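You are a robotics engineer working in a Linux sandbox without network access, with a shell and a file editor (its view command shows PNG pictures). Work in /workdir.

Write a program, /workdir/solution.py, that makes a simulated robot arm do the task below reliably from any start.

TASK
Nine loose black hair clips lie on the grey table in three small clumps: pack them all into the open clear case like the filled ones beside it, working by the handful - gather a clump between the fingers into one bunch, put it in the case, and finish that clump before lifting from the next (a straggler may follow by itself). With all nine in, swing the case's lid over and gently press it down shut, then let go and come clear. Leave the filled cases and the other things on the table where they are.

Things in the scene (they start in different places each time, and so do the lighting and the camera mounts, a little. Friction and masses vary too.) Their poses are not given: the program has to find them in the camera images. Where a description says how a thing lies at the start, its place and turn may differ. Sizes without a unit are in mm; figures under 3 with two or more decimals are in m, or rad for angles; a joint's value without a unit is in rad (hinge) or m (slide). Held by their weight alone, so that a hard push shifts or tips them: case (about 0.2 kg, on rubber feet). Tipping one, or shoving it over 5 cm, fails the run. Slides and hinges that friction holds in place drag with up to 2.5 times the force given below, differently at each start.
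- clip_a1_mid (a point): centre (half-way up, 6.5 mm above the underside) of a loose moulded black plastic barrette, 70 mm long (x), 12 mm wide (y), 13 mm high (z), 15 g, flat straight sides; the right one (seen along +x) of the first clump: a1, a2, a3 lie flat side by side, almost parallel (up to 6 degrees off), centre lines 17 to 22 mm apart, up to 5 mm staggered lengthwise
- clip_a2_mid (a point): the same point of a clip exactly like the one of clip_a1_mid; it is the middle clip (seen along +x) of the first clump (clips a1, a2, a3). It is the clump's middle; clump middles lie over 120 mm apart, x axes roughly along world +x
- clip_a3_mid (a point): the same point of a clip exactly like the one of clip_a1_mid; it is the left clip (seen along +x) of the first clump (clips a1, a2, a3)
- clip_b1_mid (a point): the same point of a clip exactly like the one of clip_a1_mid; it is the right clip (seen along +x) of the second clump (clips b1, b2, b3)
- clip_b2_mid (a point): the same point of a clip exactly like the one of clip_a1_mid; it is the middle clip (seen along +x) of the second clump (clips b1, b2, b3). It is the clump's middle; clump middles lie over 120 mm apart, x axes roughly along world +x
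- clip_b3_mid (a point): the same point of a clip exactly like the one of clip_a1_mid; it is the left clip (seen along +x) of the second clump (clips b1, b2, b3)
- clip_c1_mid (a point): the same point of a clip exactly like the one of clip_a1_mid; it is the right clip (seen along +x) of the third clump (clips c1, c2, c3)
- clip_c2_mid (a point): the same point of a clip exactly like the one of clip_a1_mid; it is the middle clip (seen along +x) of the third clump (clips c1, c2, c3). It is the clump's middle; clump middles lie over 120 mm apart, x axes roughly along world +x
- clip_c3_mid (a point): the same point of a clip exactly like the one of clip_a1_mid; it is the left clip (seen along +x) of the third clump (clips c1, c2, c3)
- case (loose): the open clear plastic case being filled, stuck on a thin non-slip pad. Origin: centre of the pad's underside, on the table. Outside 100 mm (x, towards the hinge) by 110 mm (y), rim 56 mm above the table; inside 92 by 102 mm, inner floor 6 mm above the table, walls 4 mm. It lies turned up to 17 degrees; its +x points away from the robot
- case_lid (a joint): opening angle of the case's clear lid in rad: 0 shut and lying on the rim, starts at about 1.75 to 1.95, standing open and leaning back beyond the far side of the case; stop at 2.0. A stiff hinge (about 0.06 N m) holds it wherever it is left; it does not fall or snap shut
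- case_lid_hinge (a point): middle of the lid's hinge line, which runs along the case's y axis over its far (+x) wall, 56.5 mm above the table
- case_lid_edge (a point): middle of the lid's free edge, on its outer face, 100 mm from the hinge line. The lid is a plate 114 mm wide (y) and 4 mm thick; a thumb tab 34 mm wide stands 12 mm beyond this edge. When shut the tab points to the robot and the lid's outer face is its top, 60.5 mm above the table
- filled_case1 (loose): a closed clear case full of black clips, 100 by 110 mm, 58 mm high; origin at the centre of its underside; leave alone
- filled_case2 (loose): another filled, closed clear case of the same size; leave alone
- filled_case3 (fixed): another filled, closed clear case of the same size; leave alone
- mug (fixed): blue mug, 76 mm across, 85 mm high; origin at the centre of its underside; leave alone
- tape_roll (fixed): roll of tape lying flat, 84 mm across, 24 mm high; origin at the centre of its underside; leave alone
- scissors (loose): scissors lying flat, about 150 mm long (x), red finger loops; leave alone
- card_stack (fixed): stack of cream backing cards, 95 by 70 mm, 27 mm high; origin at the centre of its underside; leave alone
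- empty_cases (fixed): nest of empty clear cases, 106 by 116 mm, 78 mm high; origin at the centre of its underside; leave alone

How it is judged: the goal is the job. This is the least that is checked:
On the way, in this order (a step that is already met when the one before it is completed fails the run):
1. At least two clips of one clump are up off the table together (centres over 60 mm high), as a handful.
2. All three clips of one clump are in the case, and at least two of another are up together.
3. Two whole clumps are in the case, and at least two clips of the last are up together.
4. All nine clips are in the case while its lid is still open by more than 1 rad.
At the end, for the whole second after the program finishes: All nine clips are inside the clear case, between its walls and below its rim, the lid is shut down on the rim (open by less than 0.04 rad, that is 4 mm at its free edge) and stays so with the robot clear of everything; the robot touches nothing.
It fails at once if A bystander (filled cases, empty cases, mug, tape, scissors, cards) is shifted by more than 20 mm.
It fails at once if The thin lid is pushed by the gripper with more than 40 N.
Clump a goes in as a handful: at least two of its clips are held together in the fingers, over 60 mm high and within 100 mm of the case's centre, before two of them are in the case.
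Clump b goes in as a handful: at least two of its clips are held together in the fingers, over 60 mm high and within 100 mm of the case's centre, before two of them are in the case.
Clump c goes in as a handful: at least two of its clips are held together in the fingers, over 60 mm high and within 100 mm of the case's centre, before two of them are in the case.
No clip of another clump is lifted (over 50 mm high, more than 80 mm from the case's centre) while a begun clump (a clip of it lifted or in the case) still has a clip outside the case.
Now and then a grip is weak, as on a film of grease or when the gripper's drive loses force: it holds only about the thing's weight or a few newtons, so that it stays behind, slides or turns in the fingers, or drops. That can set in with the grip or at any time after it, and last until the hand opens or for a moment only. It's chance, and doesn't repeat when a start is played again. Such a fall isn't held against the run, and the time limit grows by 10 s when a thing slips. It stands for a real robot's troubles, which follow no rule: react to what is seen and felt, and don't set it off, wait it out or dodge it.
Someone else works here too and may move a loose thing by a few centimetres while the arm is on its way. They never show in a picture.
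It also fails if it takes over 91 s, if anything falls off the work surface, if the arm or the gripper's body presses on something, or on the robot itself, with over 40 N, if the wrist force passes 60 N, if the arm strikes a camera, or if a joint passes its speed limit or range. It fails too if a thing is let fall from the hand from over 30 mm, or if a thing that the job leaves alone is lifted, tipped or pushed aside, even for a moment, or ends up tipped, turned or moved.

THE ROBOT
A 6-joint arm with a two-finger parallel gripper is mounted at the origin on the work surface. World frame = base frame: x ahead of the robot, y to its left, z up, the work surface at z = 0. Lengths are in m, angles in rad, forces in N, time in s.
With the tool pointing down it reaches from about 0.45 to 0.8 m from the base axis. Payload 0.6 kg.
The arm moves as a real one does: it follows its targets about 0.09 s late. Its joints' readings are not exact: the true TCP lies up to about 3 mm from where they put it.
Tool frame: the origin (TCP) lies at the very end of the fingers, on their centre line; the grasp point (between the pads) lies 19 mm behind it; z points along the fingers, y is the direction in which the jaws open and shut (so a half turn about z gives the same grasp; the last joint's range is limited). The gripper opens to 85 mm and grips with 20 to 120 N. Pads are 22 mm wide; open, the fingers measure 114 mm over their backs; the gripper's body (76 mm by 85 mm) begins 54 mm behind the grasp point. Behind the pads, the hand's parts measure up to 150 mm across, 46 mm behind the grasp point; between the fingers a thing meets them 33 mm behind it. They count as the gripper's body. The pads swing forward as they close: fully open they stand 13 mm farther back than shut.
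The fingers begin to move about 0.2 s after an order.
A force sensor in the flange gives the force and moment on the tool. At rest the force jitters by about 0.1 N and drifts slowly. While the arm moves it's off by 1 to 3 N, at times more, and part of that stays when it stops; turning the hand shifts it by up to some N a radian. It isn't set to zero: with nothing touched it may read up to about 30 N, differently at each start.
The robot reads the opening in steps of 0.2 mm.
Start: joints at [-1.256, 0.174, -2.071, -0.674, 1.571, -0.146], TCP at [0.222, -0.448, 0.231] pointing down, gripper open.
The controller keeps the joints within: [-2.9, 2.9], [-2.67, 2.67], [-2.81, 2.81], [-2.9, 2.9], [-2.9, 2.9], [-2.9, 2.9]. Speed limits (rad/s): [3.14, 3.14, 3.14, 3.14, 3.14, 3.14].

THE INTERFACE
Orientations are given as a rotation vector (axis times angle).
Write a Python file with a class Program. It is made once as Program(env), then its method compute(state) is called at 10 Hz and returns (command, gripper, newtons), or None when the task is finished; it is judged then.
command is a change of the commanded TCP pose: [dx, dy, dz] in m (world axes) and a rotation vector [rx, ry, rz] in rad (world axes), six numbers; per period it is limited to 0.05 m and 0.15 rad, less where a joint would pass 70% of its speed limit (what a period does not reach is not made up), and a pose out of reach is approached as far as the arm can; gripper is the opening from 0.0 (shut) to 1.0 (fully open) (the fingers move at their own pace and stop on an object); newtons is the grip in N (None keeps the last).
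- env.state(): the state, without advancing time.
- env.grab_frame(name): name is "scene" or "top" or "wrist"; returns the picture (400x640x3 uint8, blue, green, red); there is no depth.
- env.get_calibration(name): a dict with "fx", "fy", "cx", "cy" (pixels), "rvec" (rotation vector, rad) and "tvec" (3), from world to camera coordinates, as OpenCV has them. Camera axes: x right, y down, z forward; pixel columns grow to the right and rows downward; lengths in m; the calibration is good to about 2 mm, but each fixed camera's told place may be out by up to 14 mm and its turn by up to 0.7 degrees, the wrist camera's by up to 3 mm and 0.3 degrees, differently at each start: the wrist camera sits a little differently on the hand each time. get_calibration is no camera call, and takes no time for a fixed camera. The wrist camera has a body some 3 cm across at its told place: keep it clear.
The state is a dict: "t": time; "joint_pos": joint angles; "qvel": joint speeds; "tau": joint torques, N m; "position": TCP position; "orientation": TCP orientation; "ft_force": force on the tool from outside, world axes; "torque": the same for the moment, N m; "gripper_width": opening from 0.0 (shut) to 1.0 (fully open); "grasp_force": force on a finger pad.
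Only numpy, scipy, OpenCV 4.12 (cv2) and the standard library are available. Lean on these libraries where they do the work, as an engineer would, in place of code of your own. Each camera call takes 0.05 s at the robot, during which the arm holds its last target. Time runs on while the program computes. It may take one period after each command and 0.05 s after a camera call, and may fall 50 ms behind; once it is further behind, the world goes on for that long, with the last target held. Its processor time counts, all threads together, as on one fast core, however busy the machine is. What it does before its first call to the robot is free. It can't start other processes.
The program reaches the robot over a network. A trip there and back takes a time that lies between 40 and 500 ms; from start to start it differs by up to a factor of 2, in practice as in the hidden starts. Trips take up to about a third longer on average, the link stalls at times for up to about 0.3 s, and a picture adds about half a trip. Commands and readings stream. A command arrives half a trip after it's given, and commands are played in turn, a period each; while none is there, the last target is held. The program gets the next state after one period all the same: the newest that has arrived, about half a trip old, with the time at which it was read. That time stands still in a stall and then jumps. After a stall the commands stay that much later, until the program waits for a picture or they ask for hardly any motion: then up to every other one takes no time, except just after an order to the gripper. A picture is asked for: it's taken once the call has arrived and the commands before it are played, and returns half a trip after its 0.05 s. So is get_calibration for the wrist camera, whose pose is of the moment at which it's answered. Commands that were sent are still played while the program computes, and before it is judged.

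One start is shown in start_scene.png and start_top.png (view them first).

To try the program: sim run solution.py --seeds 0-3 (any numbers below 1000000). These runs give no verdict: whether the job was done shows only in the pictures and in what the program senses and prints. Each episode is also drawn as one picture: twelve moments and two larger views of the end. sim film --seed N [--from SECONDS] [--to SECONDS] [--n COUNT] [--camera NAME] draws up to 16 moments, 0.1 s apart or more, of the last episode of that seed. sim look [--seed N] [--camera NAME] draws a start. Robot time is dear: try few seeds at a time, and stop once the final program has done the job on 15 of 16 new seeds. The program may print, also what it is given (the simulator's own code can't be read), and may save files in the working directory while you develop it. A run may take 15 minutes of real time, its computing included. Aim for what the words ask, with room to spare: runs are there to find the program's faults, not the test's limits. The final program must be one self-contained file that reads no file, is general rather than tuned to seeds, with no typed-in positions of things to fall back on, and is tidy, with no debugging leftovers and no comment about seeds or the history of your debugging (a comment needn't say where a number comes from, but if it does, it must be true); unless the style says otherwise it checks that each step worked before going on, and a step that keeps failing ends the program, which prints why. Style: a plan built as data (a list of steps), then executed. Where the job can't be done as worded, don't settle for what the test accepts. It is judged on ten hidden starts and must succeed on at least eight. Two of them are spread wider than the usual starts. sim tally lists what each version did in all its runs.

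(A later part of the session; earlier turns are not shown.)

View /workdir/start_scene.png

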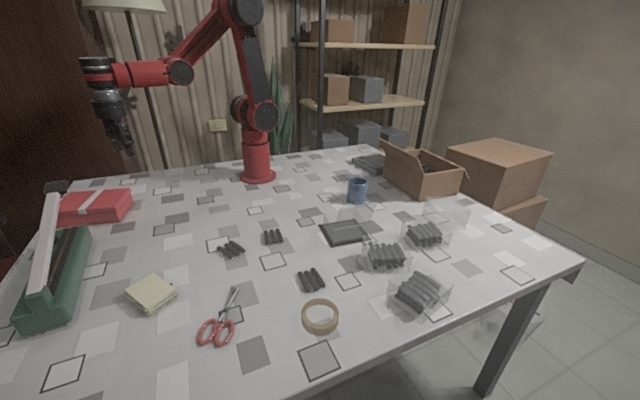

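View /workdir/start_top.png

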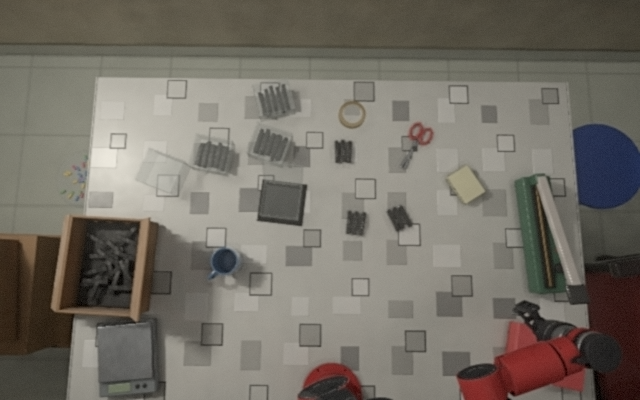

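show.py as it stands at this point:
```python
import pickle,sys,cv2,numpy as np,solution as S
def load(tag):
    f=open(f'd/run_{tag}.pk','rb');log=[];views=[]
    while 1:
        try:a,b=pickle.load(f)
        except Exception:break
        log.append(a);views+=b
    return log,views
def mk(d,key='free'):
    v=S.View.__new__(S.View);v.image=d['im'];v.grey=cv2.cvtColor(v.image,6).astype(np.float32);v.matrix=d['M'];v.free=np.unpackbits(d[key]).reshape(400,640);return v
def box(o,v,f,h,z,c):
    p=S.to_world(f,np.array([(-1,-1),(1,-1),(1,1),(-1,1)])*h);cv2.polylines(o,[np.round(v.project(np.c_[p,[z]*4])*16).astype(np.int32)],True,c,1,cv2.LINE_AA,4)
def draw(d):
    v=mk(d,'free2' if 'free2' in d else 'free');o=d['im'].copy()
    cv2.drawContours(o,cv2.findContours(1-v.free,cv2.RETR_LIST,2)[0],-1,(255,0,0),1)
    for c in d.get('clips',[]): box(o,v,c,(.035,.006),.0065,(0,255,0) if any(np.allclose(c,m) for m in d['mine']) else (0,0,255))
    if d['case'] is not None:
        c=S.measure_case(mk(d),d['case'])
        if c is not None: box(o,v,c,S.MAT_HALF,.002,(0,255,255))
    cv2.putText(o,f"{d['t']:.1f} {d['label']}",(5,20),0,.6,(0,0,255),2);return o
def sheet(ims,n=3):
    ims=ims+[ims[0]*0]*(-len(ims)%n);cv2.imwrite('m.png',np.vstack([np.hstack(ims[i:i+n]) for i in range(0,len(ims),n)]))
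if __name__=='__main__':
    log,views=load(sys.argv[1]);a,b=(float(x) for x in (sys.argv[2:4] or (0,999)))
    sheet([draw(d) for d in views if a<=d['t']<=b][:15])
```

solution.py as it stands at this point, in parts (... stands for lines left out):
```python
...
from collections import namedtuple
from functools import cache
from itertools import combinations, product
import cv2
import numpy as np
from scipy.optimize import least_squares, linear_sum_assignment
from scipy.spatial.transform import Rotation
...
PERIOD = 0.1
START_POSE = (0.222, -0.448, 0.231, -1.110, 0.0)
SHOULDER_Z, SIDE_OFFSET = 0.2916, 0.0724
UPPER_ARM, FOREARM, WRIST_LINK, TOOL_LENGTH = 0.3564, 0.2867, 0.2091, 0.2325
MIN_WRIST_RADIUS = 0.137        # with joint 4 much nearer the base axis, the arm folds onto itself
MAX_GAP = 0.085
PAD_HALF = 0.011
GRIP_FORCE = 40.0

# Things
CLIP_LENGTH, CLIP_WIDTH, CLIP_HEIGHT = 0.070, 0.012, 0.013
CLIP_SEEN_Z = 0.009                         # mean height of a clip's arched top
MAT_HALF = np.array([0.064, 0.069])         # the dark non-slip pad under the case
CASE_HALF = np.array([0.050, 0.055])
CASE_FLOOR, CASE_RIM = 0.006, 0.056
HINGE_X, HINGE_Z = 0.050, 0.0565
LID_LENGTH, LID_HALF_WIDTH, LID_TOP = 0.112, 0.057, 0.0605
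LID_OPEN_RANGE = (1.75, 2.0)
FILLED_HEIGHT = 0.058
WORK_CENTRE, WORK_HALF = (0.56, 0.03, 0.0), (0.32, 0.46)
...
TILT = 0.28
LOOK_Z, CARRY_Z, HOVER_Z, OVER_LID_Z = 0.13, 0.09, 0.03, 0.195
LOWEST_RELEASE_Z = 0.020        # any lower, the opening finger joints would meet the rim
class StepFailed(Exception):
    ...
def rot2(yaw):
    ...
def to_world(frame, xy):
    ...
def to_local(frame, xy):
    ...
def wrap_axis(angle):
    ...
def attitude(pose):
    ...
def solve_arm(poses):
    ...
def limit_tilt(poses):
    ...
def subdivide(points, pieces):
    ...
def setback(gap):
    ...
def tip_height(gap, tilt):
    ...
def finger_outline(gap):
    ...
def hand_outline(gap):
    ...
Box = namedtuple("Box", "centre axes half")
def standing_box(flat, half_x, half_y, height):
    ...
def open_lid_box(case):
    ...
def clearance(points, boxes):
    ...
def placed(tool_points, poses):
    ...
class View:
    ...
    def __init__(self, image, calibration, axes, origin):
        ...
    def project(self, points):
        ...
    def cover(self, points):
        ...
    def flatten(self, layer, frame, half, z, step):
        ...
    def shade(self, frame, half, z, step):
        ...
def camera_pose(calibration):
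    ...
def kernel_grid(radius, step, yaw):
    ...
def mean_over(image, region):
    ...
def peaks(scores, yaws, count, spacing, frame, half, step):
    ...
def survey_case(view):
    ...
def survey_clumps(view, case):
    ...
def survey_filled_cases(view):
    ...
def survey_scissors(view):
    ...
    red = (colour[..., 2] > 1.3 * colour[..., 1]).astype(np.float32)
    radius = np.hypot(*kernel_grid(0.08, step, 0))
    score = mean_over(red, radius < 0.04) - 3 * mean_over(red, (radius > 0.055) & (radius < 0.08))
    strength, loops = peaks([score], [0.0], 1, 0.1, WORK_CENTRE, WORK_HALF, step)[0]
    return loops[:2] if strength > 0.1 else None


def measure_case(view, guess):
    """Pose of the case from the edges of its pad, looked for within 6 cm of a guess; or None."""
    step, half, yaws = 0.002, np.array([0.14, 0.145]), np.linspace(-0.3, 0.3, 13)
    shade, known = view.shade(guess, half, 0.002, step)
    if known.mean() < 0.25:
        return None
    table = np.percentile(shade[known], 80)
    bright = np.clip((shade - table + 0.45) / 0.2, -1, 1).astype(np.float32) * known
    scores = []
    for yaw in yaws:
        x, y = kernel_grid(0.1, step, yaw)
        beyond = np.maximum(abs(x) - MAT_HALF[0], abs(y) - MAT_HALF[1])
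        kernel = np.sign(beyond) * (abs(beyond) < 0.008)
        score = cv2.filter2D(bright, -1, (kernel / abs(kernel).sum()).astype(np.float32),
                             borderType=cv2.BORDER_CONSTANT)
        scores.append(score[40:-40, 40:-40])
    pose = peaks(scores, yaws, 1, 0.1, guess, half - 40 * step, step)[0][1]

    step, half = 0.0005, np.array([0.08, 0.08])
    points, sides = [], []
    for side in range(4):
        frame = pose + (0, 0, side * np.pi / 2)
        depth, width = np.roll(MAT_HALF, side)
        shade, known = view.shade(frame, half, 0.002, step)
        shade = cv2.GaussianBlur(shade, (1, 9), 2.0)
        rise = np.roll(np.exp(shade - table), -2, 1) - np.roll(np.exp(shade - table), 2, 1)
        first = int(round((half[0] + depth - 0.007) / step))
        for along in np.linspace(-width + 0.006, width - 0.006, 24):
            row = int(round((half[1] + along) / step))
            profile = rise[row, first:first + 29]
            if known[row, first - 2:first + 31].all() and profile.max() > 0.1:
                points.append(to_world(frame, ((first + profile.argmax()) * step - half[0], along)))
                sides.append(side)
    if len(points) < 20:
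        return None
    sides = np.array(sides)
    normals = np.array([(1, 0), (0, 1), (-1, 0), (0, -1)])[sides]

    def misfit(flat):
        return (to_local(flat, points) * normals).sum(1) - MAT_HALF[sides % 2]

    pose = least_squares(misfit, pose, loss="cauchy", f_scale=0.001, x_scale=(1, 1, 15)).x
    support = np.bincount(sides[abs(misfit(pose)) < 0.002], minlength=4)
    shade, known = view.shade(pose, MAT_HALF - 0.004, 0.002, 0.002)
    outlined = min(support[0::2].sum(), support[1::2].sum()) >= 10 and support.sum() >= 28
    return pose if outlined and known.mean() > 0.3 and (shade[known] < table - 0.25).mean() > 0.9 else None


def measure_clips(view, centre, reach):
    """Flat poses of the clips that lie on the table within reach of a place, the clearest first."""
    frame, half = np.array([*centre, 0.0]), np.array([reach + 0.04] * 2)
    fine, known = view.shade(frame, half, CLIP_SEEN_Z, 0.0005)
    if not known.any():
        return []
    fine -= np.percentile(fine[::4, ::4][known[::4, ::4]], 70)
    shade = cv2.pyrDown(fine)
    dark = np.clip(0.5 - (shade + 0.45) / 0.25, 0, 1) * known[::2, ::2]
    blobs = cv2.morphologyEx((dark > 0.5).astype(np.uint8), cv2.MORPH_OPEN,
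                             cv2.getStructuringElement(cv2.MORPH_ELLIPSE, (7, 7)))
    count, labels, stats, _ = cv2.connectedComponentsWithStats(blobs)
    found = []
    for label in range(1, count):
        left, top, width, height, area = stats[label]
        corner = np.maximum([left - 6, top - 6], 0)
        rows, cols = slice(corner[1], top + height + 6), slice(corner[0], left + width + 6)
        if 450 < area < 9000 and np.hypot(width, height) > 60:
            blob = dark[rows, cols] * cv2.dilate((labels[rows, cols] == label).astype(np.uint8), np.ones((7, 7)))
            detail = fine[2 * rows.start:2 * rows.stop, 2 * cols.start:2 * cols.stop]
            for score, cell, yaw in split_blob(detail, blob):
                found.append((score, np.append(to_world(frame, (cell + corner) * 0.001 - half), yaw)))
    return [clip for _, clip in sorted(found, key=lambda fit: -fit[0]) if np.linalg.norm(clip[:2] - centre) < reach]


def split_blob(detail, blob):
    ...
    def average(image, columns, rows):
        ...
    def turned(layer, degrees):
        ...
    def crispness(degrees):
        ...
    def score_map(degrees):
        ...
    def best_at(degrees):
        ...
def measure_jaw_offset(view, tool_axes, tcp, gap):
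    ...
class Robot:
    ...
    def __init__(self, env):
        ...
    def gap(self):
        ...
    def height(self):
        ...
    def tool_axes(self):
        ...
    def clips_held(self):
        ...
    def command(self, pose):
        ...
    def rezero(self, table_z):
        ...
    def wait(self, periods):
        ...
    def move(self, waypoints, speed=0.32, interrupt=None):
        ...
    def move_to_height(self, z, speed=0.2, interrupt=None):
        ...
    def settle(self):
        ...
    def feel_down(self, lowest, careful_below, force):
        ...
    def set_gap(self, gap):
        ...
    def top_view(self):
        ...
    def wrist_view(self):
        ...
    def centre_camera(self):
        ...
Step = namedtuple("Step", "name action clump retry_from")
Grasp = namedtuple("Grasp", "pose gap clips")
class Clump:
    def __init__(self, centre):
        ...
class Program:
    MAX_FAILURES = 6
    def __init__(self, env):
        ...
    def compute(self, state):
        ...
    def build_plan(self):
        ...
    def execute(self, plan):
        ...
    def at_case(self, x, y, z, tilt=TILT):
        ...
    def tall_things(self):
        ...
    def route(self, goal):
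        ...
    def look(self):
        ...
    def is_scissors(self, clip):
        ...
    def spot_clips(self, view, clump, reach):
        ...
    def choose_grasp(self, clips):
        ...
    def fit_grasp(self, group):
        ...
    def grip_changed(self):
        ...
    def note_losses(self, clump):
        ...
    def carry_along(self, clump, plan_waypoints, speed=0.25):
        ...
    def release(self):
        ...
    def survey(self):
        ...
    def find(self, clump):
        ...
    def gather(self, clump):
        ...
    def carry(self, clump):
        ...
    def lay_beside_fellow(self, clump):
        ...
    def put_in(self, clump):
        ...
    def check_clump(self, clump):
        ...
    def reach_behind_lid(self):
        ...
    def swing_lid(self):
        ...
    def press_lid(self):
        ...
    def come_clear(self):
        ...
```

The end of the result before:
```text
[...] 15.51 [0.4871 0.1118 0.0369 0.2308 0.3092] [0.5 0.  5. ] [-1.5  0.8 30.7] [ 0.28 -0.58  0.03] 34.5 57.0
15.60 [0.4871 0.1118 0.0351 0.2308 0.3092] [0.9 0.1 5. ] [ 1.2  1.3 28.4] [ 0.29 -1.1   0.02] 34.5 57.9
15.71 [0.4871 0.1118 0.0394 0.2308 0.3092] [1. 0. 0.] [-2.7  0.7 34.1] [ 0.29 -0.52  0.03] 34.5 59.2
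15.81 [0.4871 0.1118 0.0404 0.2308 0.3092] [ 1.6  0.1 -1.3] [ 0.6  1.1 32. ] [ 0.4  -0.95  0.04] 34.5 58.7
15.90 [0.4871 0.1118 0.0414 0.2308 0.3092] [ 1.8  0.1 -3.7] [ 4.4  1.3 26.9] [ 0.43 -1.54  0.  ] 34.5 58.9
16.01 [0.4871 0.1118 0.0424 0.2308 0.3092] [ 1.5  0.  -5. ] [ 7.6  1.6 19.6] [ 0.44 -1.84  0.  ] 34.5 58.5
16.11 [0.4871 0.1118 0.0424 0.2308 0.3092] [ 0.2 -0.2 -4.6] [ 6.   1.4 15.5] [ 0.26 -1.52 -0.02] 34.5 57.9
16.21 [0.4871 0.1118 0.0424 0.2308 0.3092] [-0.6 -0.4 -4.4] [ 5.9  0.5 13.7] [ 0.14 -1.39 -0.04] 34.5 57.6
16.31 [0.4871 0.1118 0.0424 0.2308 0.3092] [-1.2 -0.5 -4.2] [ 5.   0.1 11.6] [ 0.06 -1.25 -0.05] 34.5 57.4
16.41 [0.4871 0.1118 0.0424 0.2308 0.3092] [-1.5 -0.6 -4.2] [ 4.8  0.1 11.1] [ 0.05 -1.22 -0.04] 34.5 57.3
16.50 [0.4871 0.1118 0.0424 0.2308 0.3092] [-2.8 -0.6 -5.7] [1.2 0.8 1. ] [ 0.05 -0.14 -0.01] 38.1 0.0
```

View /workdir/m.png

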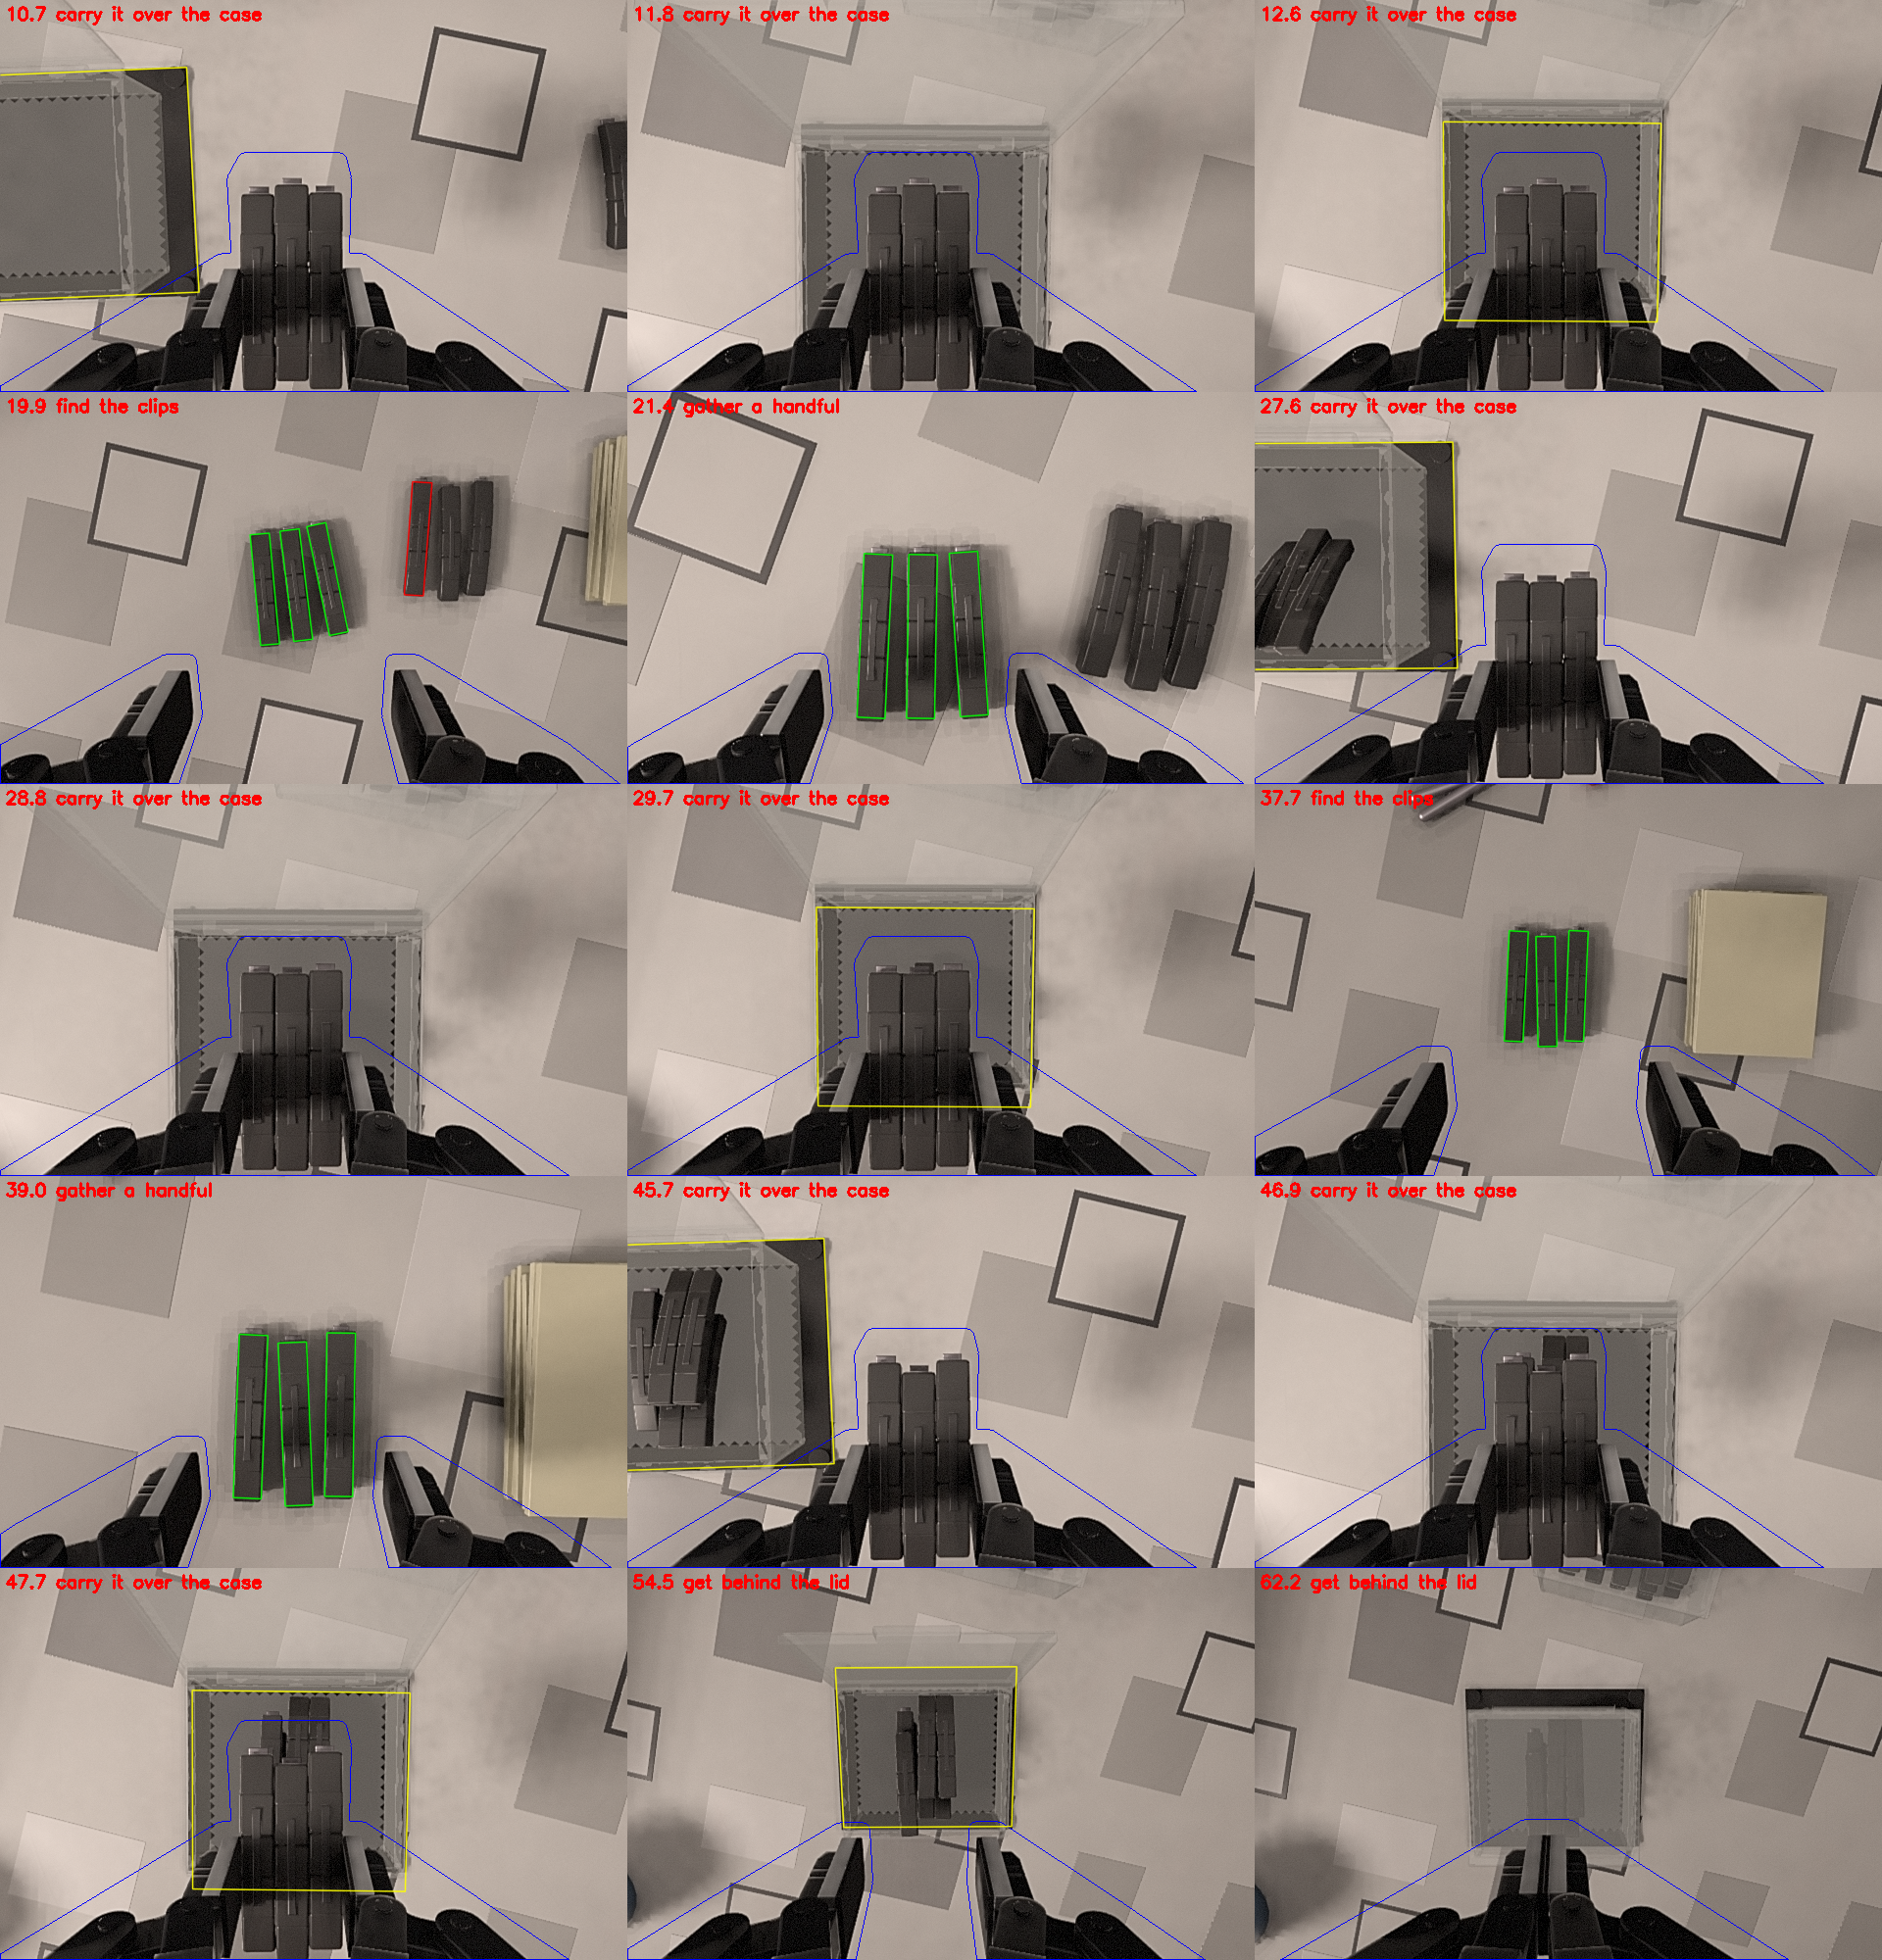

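```bash
cd /workdir; python3 - <<'E'
s=open('solution.py').read()
a=s.index('def measure_case');b=s.index('def measure_clips')
s=s[:a]+'''def measure_case(view, guess):
    """Pose of the case from the edges of its pad, looked for within 6 cm of a guess; or None."""
    step, half, search = 0.001, np.array([0.135, 0.14]), 60
    if view.shade(guess, half, 0.002, 0.005)[1].mean() < 0.2:
        return None
    yaws, scores = np.radians(np.arange(-18, 18.1, 1.5)), []
    for yaw in yaws:
        shade, known = view.shade(guess + (0, 0, yaw), half, 0.002, step)
        known = cv2.erode(known.astype(np.uint8), np.ones((5, 5)))
        score = 0
        for axis in (0, 1):
            rise = cv2.Sobel(cv2.blur(shade, (2, 5) if axis == 0 else (5, 2)), -1, 1 - axis, axis, ksize=1)
            rise = np.tanh(rise / 0.15) * known
            # The floor's outline keeps glare on the lid from passing off the floor as the pad.
            for outline, weight in ((MAT_HALF, 1.0), (FLOOR_HALF, 0.4)):
                depth, length = round(outline[axis] / step), 2 * round(outline[1 - axis] / step) + 1
                line = cv2.blur(rise, (1, length) if axis == 0 else (length, 1), borderType=cv2.BORDER_CONSTANT)
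                score = score + weight * (np.roll(line, -depth, 1 - axis) - np.roll(line, depth, 1 - axis))
        col, row = np.round(half / step).astype(int)
        _, best, _, cell = cv2.minMaxLoc(score[row - search:row + search + 1, col - search:col + search + 1])
        scores.append((best, *to_world(guess + (0, 0, yaw), (np.array(cell) - search) * step), guess[2] + yaw))
    pose = np.array(max(scores)[1:])

    step, half = 0.0005, np.array([0.08, 0.08])
    points, sides = [], []
    for side in range(4):
        frame = pose + (0, 0, side * np.pi / 2)
        depth, width = np.roll(MAT_HALF, side)
        shade, known = view.shade(frame, half, 0.002, step)
        shade = cv2.GaussianBlur(shade, (1, 9), 2.0)
        rise = np.roll(shade, -2, 1) - np.roll(shade, 2, 1)
        first = round((half[0] + depth - 0.004) / step)
        for along in np.linspace(-width + 0.004, width - 0.004, 24):
            row = round((half[1] + along) / step)
            profile = rise[row, first:first + 17]
            if known[row, first - 2:first + 19].all() and profile.max() > 0.08:
                points.append(to_world(frame, ((first + profile.argmax()) * step - half[0], along)))
                sides.append(side)
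    if len(points) < 20:
        return None
    sides = np.array(sides)
    normals = np.array([(1, 0), (0, 1), (-1, 0), (0, -1)])[sides]

    def misfit(flat):
        return (to_local(flat, points) * normals).sum(1) - MAT_HALF[sides % 2]

    pose = least_squares(misfit, pose, loss="cauchy", f_scale=0.001, x_scale=(1, 1, 15)).x
    support = np.bincount(sides[abs(misfit(pose)) < 0.002], minlength=4)
    if min(support[0::2].sum(), support[1::2].sum()) < 12 or support.sum() < 36:
        return None
    around, known_around = view.shade(pose, MAT_HALF + 0.04, 0.002, 0.002)
    inside, known = view.shade(pose, FLOOR_HALF, 0.002, 0.002)
    table = np.percentile(around[known_around], 85)
    return pose if known.mean() > 0.2 and (inside[known] < table - 0.15).mean() > 0.9 else None


'''+s[b:]
s=s.replace("CASE_HALF = np.array([0.050, 0.055])","CASE_HALF, FLOOR_HALF = np.array([0.050, 0.055]), np.array([0.046, 0.051])")
open('solution.py','w').write(s)
E
cat > t4.py <<'E'
from show import *
import time
np.set_printoptions(precision=4,suppress=True)
rng=np.random.default_rng(0)
for tag in sys.argv[1:]:
  log,views=load(tag)
  for d in views[1:]:
    t=time.process_time();r=[S.measure_case(mk(d),d['case']+rng.uniform(-1,1,3)*(.035,.035,.15)*k) for k in (0,1,1)]
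    if any(x is not None for x in r) or d['label'][:3] in('car','get'):print(tag,round(d['t'],1),d['label'][:6],*r,round((time.process_time()-t)/3,2))
E
python3 t4.py 7961 3098 6440 6496 3762 5207
```

```text
7961 10.9 carry  [0.3948 0.2596 0.0773] [0.3947 0.2595 0.0781] [0.3947 0.2595 0.0782] 0.06
7961 12.1 carry  [0.4049 0.2282 0.0866] [0.4048 0.228  0.0879] [0.4048 0.2281 0.0886] 0.06
7961 25.7 carry  [0.3994 0.2656 0.0842] [0.403  0.2273 0.0898] [0.4031 0.2273 0.0902] 0.06
7961 27.1 carry  [0.4045 0.228  0.091 ] [0.4046 0.228  0.0893] [0.4048 0.228  0.0905] 0.06
7961 41.6 carry  [0.4031 0.2273 0.0939] [0.3998 0.2657 0.0754] [0.4031 0.2273 0.0934] 0.06
7961 42.9 carry  [0.4047 0.2281 0.0882] [0.4047 0.2279 0.0898] [0.4047 0.2281 0.0888] 0.06
7961 47.8 get be [0.4037 0.2278 0.0935] [0.4037 0.2278 0.0903] [0.4037 0.2278 0.0912] 0.06
3098 10.7 carry  [0.4966 0.1138 0.2375] [0.4963 0.1137 0.2387] [0.4966 0.1138 0.2386] 0.06
3098 11.8 carry  [0.4981 0.1135 0.2317] [0.498  0.1135 0.2307] [0.498  0.1135 0.2309] 0.06
3098 12.6 carry  [0.4979 0.1131 0.2337] [0.4975 0.1146 0.2349] [0.4978 0.1124 0.2366] 0.06
3098 27.6 carry  [0.4963 0.1138 0.2335] [0.4964 0.1138 0.2345] [0.4964 0.1138 0.2321] 0.06
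3098 28.8 carry  [0.4975 0.1133 0.232 ] [0.4974 0.1134 0.2305] [0.4974 0.1133 0.2295] 0.06
3098 29.7 carry  [0.4969 0.113  0.2362] [0.4969 0.1128 0.2344] [0.4969 0.1128 0.2358] 0.06
3098 45.7 carry  None None None 0.06
3098 46.9 carry  [0.4885 0.1102 0.2507] [0.4885 0.1102 0.252 ] [0.4886 0.1102 0.251 ] 0.06
3098 47.7 carry  [0.4877 0.1113 0.2582] [0.4881 0.1099 0.2543] [0.4882 0.1097 0.2571] 0.06
3098 54.5 get be [0.4854 0.1116 0.2515] [0.4854 0.1116 0.2534] [0.4853 0.1115 0.254 ] 0.07
3098 62.2 get be [0.4868 0.1117 0.2488] [0.4873 0.1095 0.2545] [0.4873 0.1096 0.2538] 0.07
3098 64.1 get be [0.4873 0.11   0.2541] [0.4874 0.1091 0.2555] [0.4872 0.1097 0.2538] 0.07
3098 65.9 get be [0.4866 0.1117 0.2467] [0.4866 0.1118 0.2496] [0.4866 0.1117 0.2473] 0.07
3098 67.7 get be [0.4868 0.1118 0.2483] [0.4872 0.1099 0.2544] [0.4867 0.1118 0.2489] 0.07
3098 69.5 get be [0.4873 0.11   0.2536] [0.4874 0.1094 0.2533] [0.4873 0.11   0.2544] 0.07
3098 71.3 get be [0.4869 0.1118 0.2499] [0.4872 0.11   0.2513] [0.4874 0.11   0.2523] 0.07
6496 7.5  [ 0.5383  0.2    -0.1296] [ 0.5384  0.2    -0.1297] [ 0.5383  0.1999 -0.1306] 0.06
```

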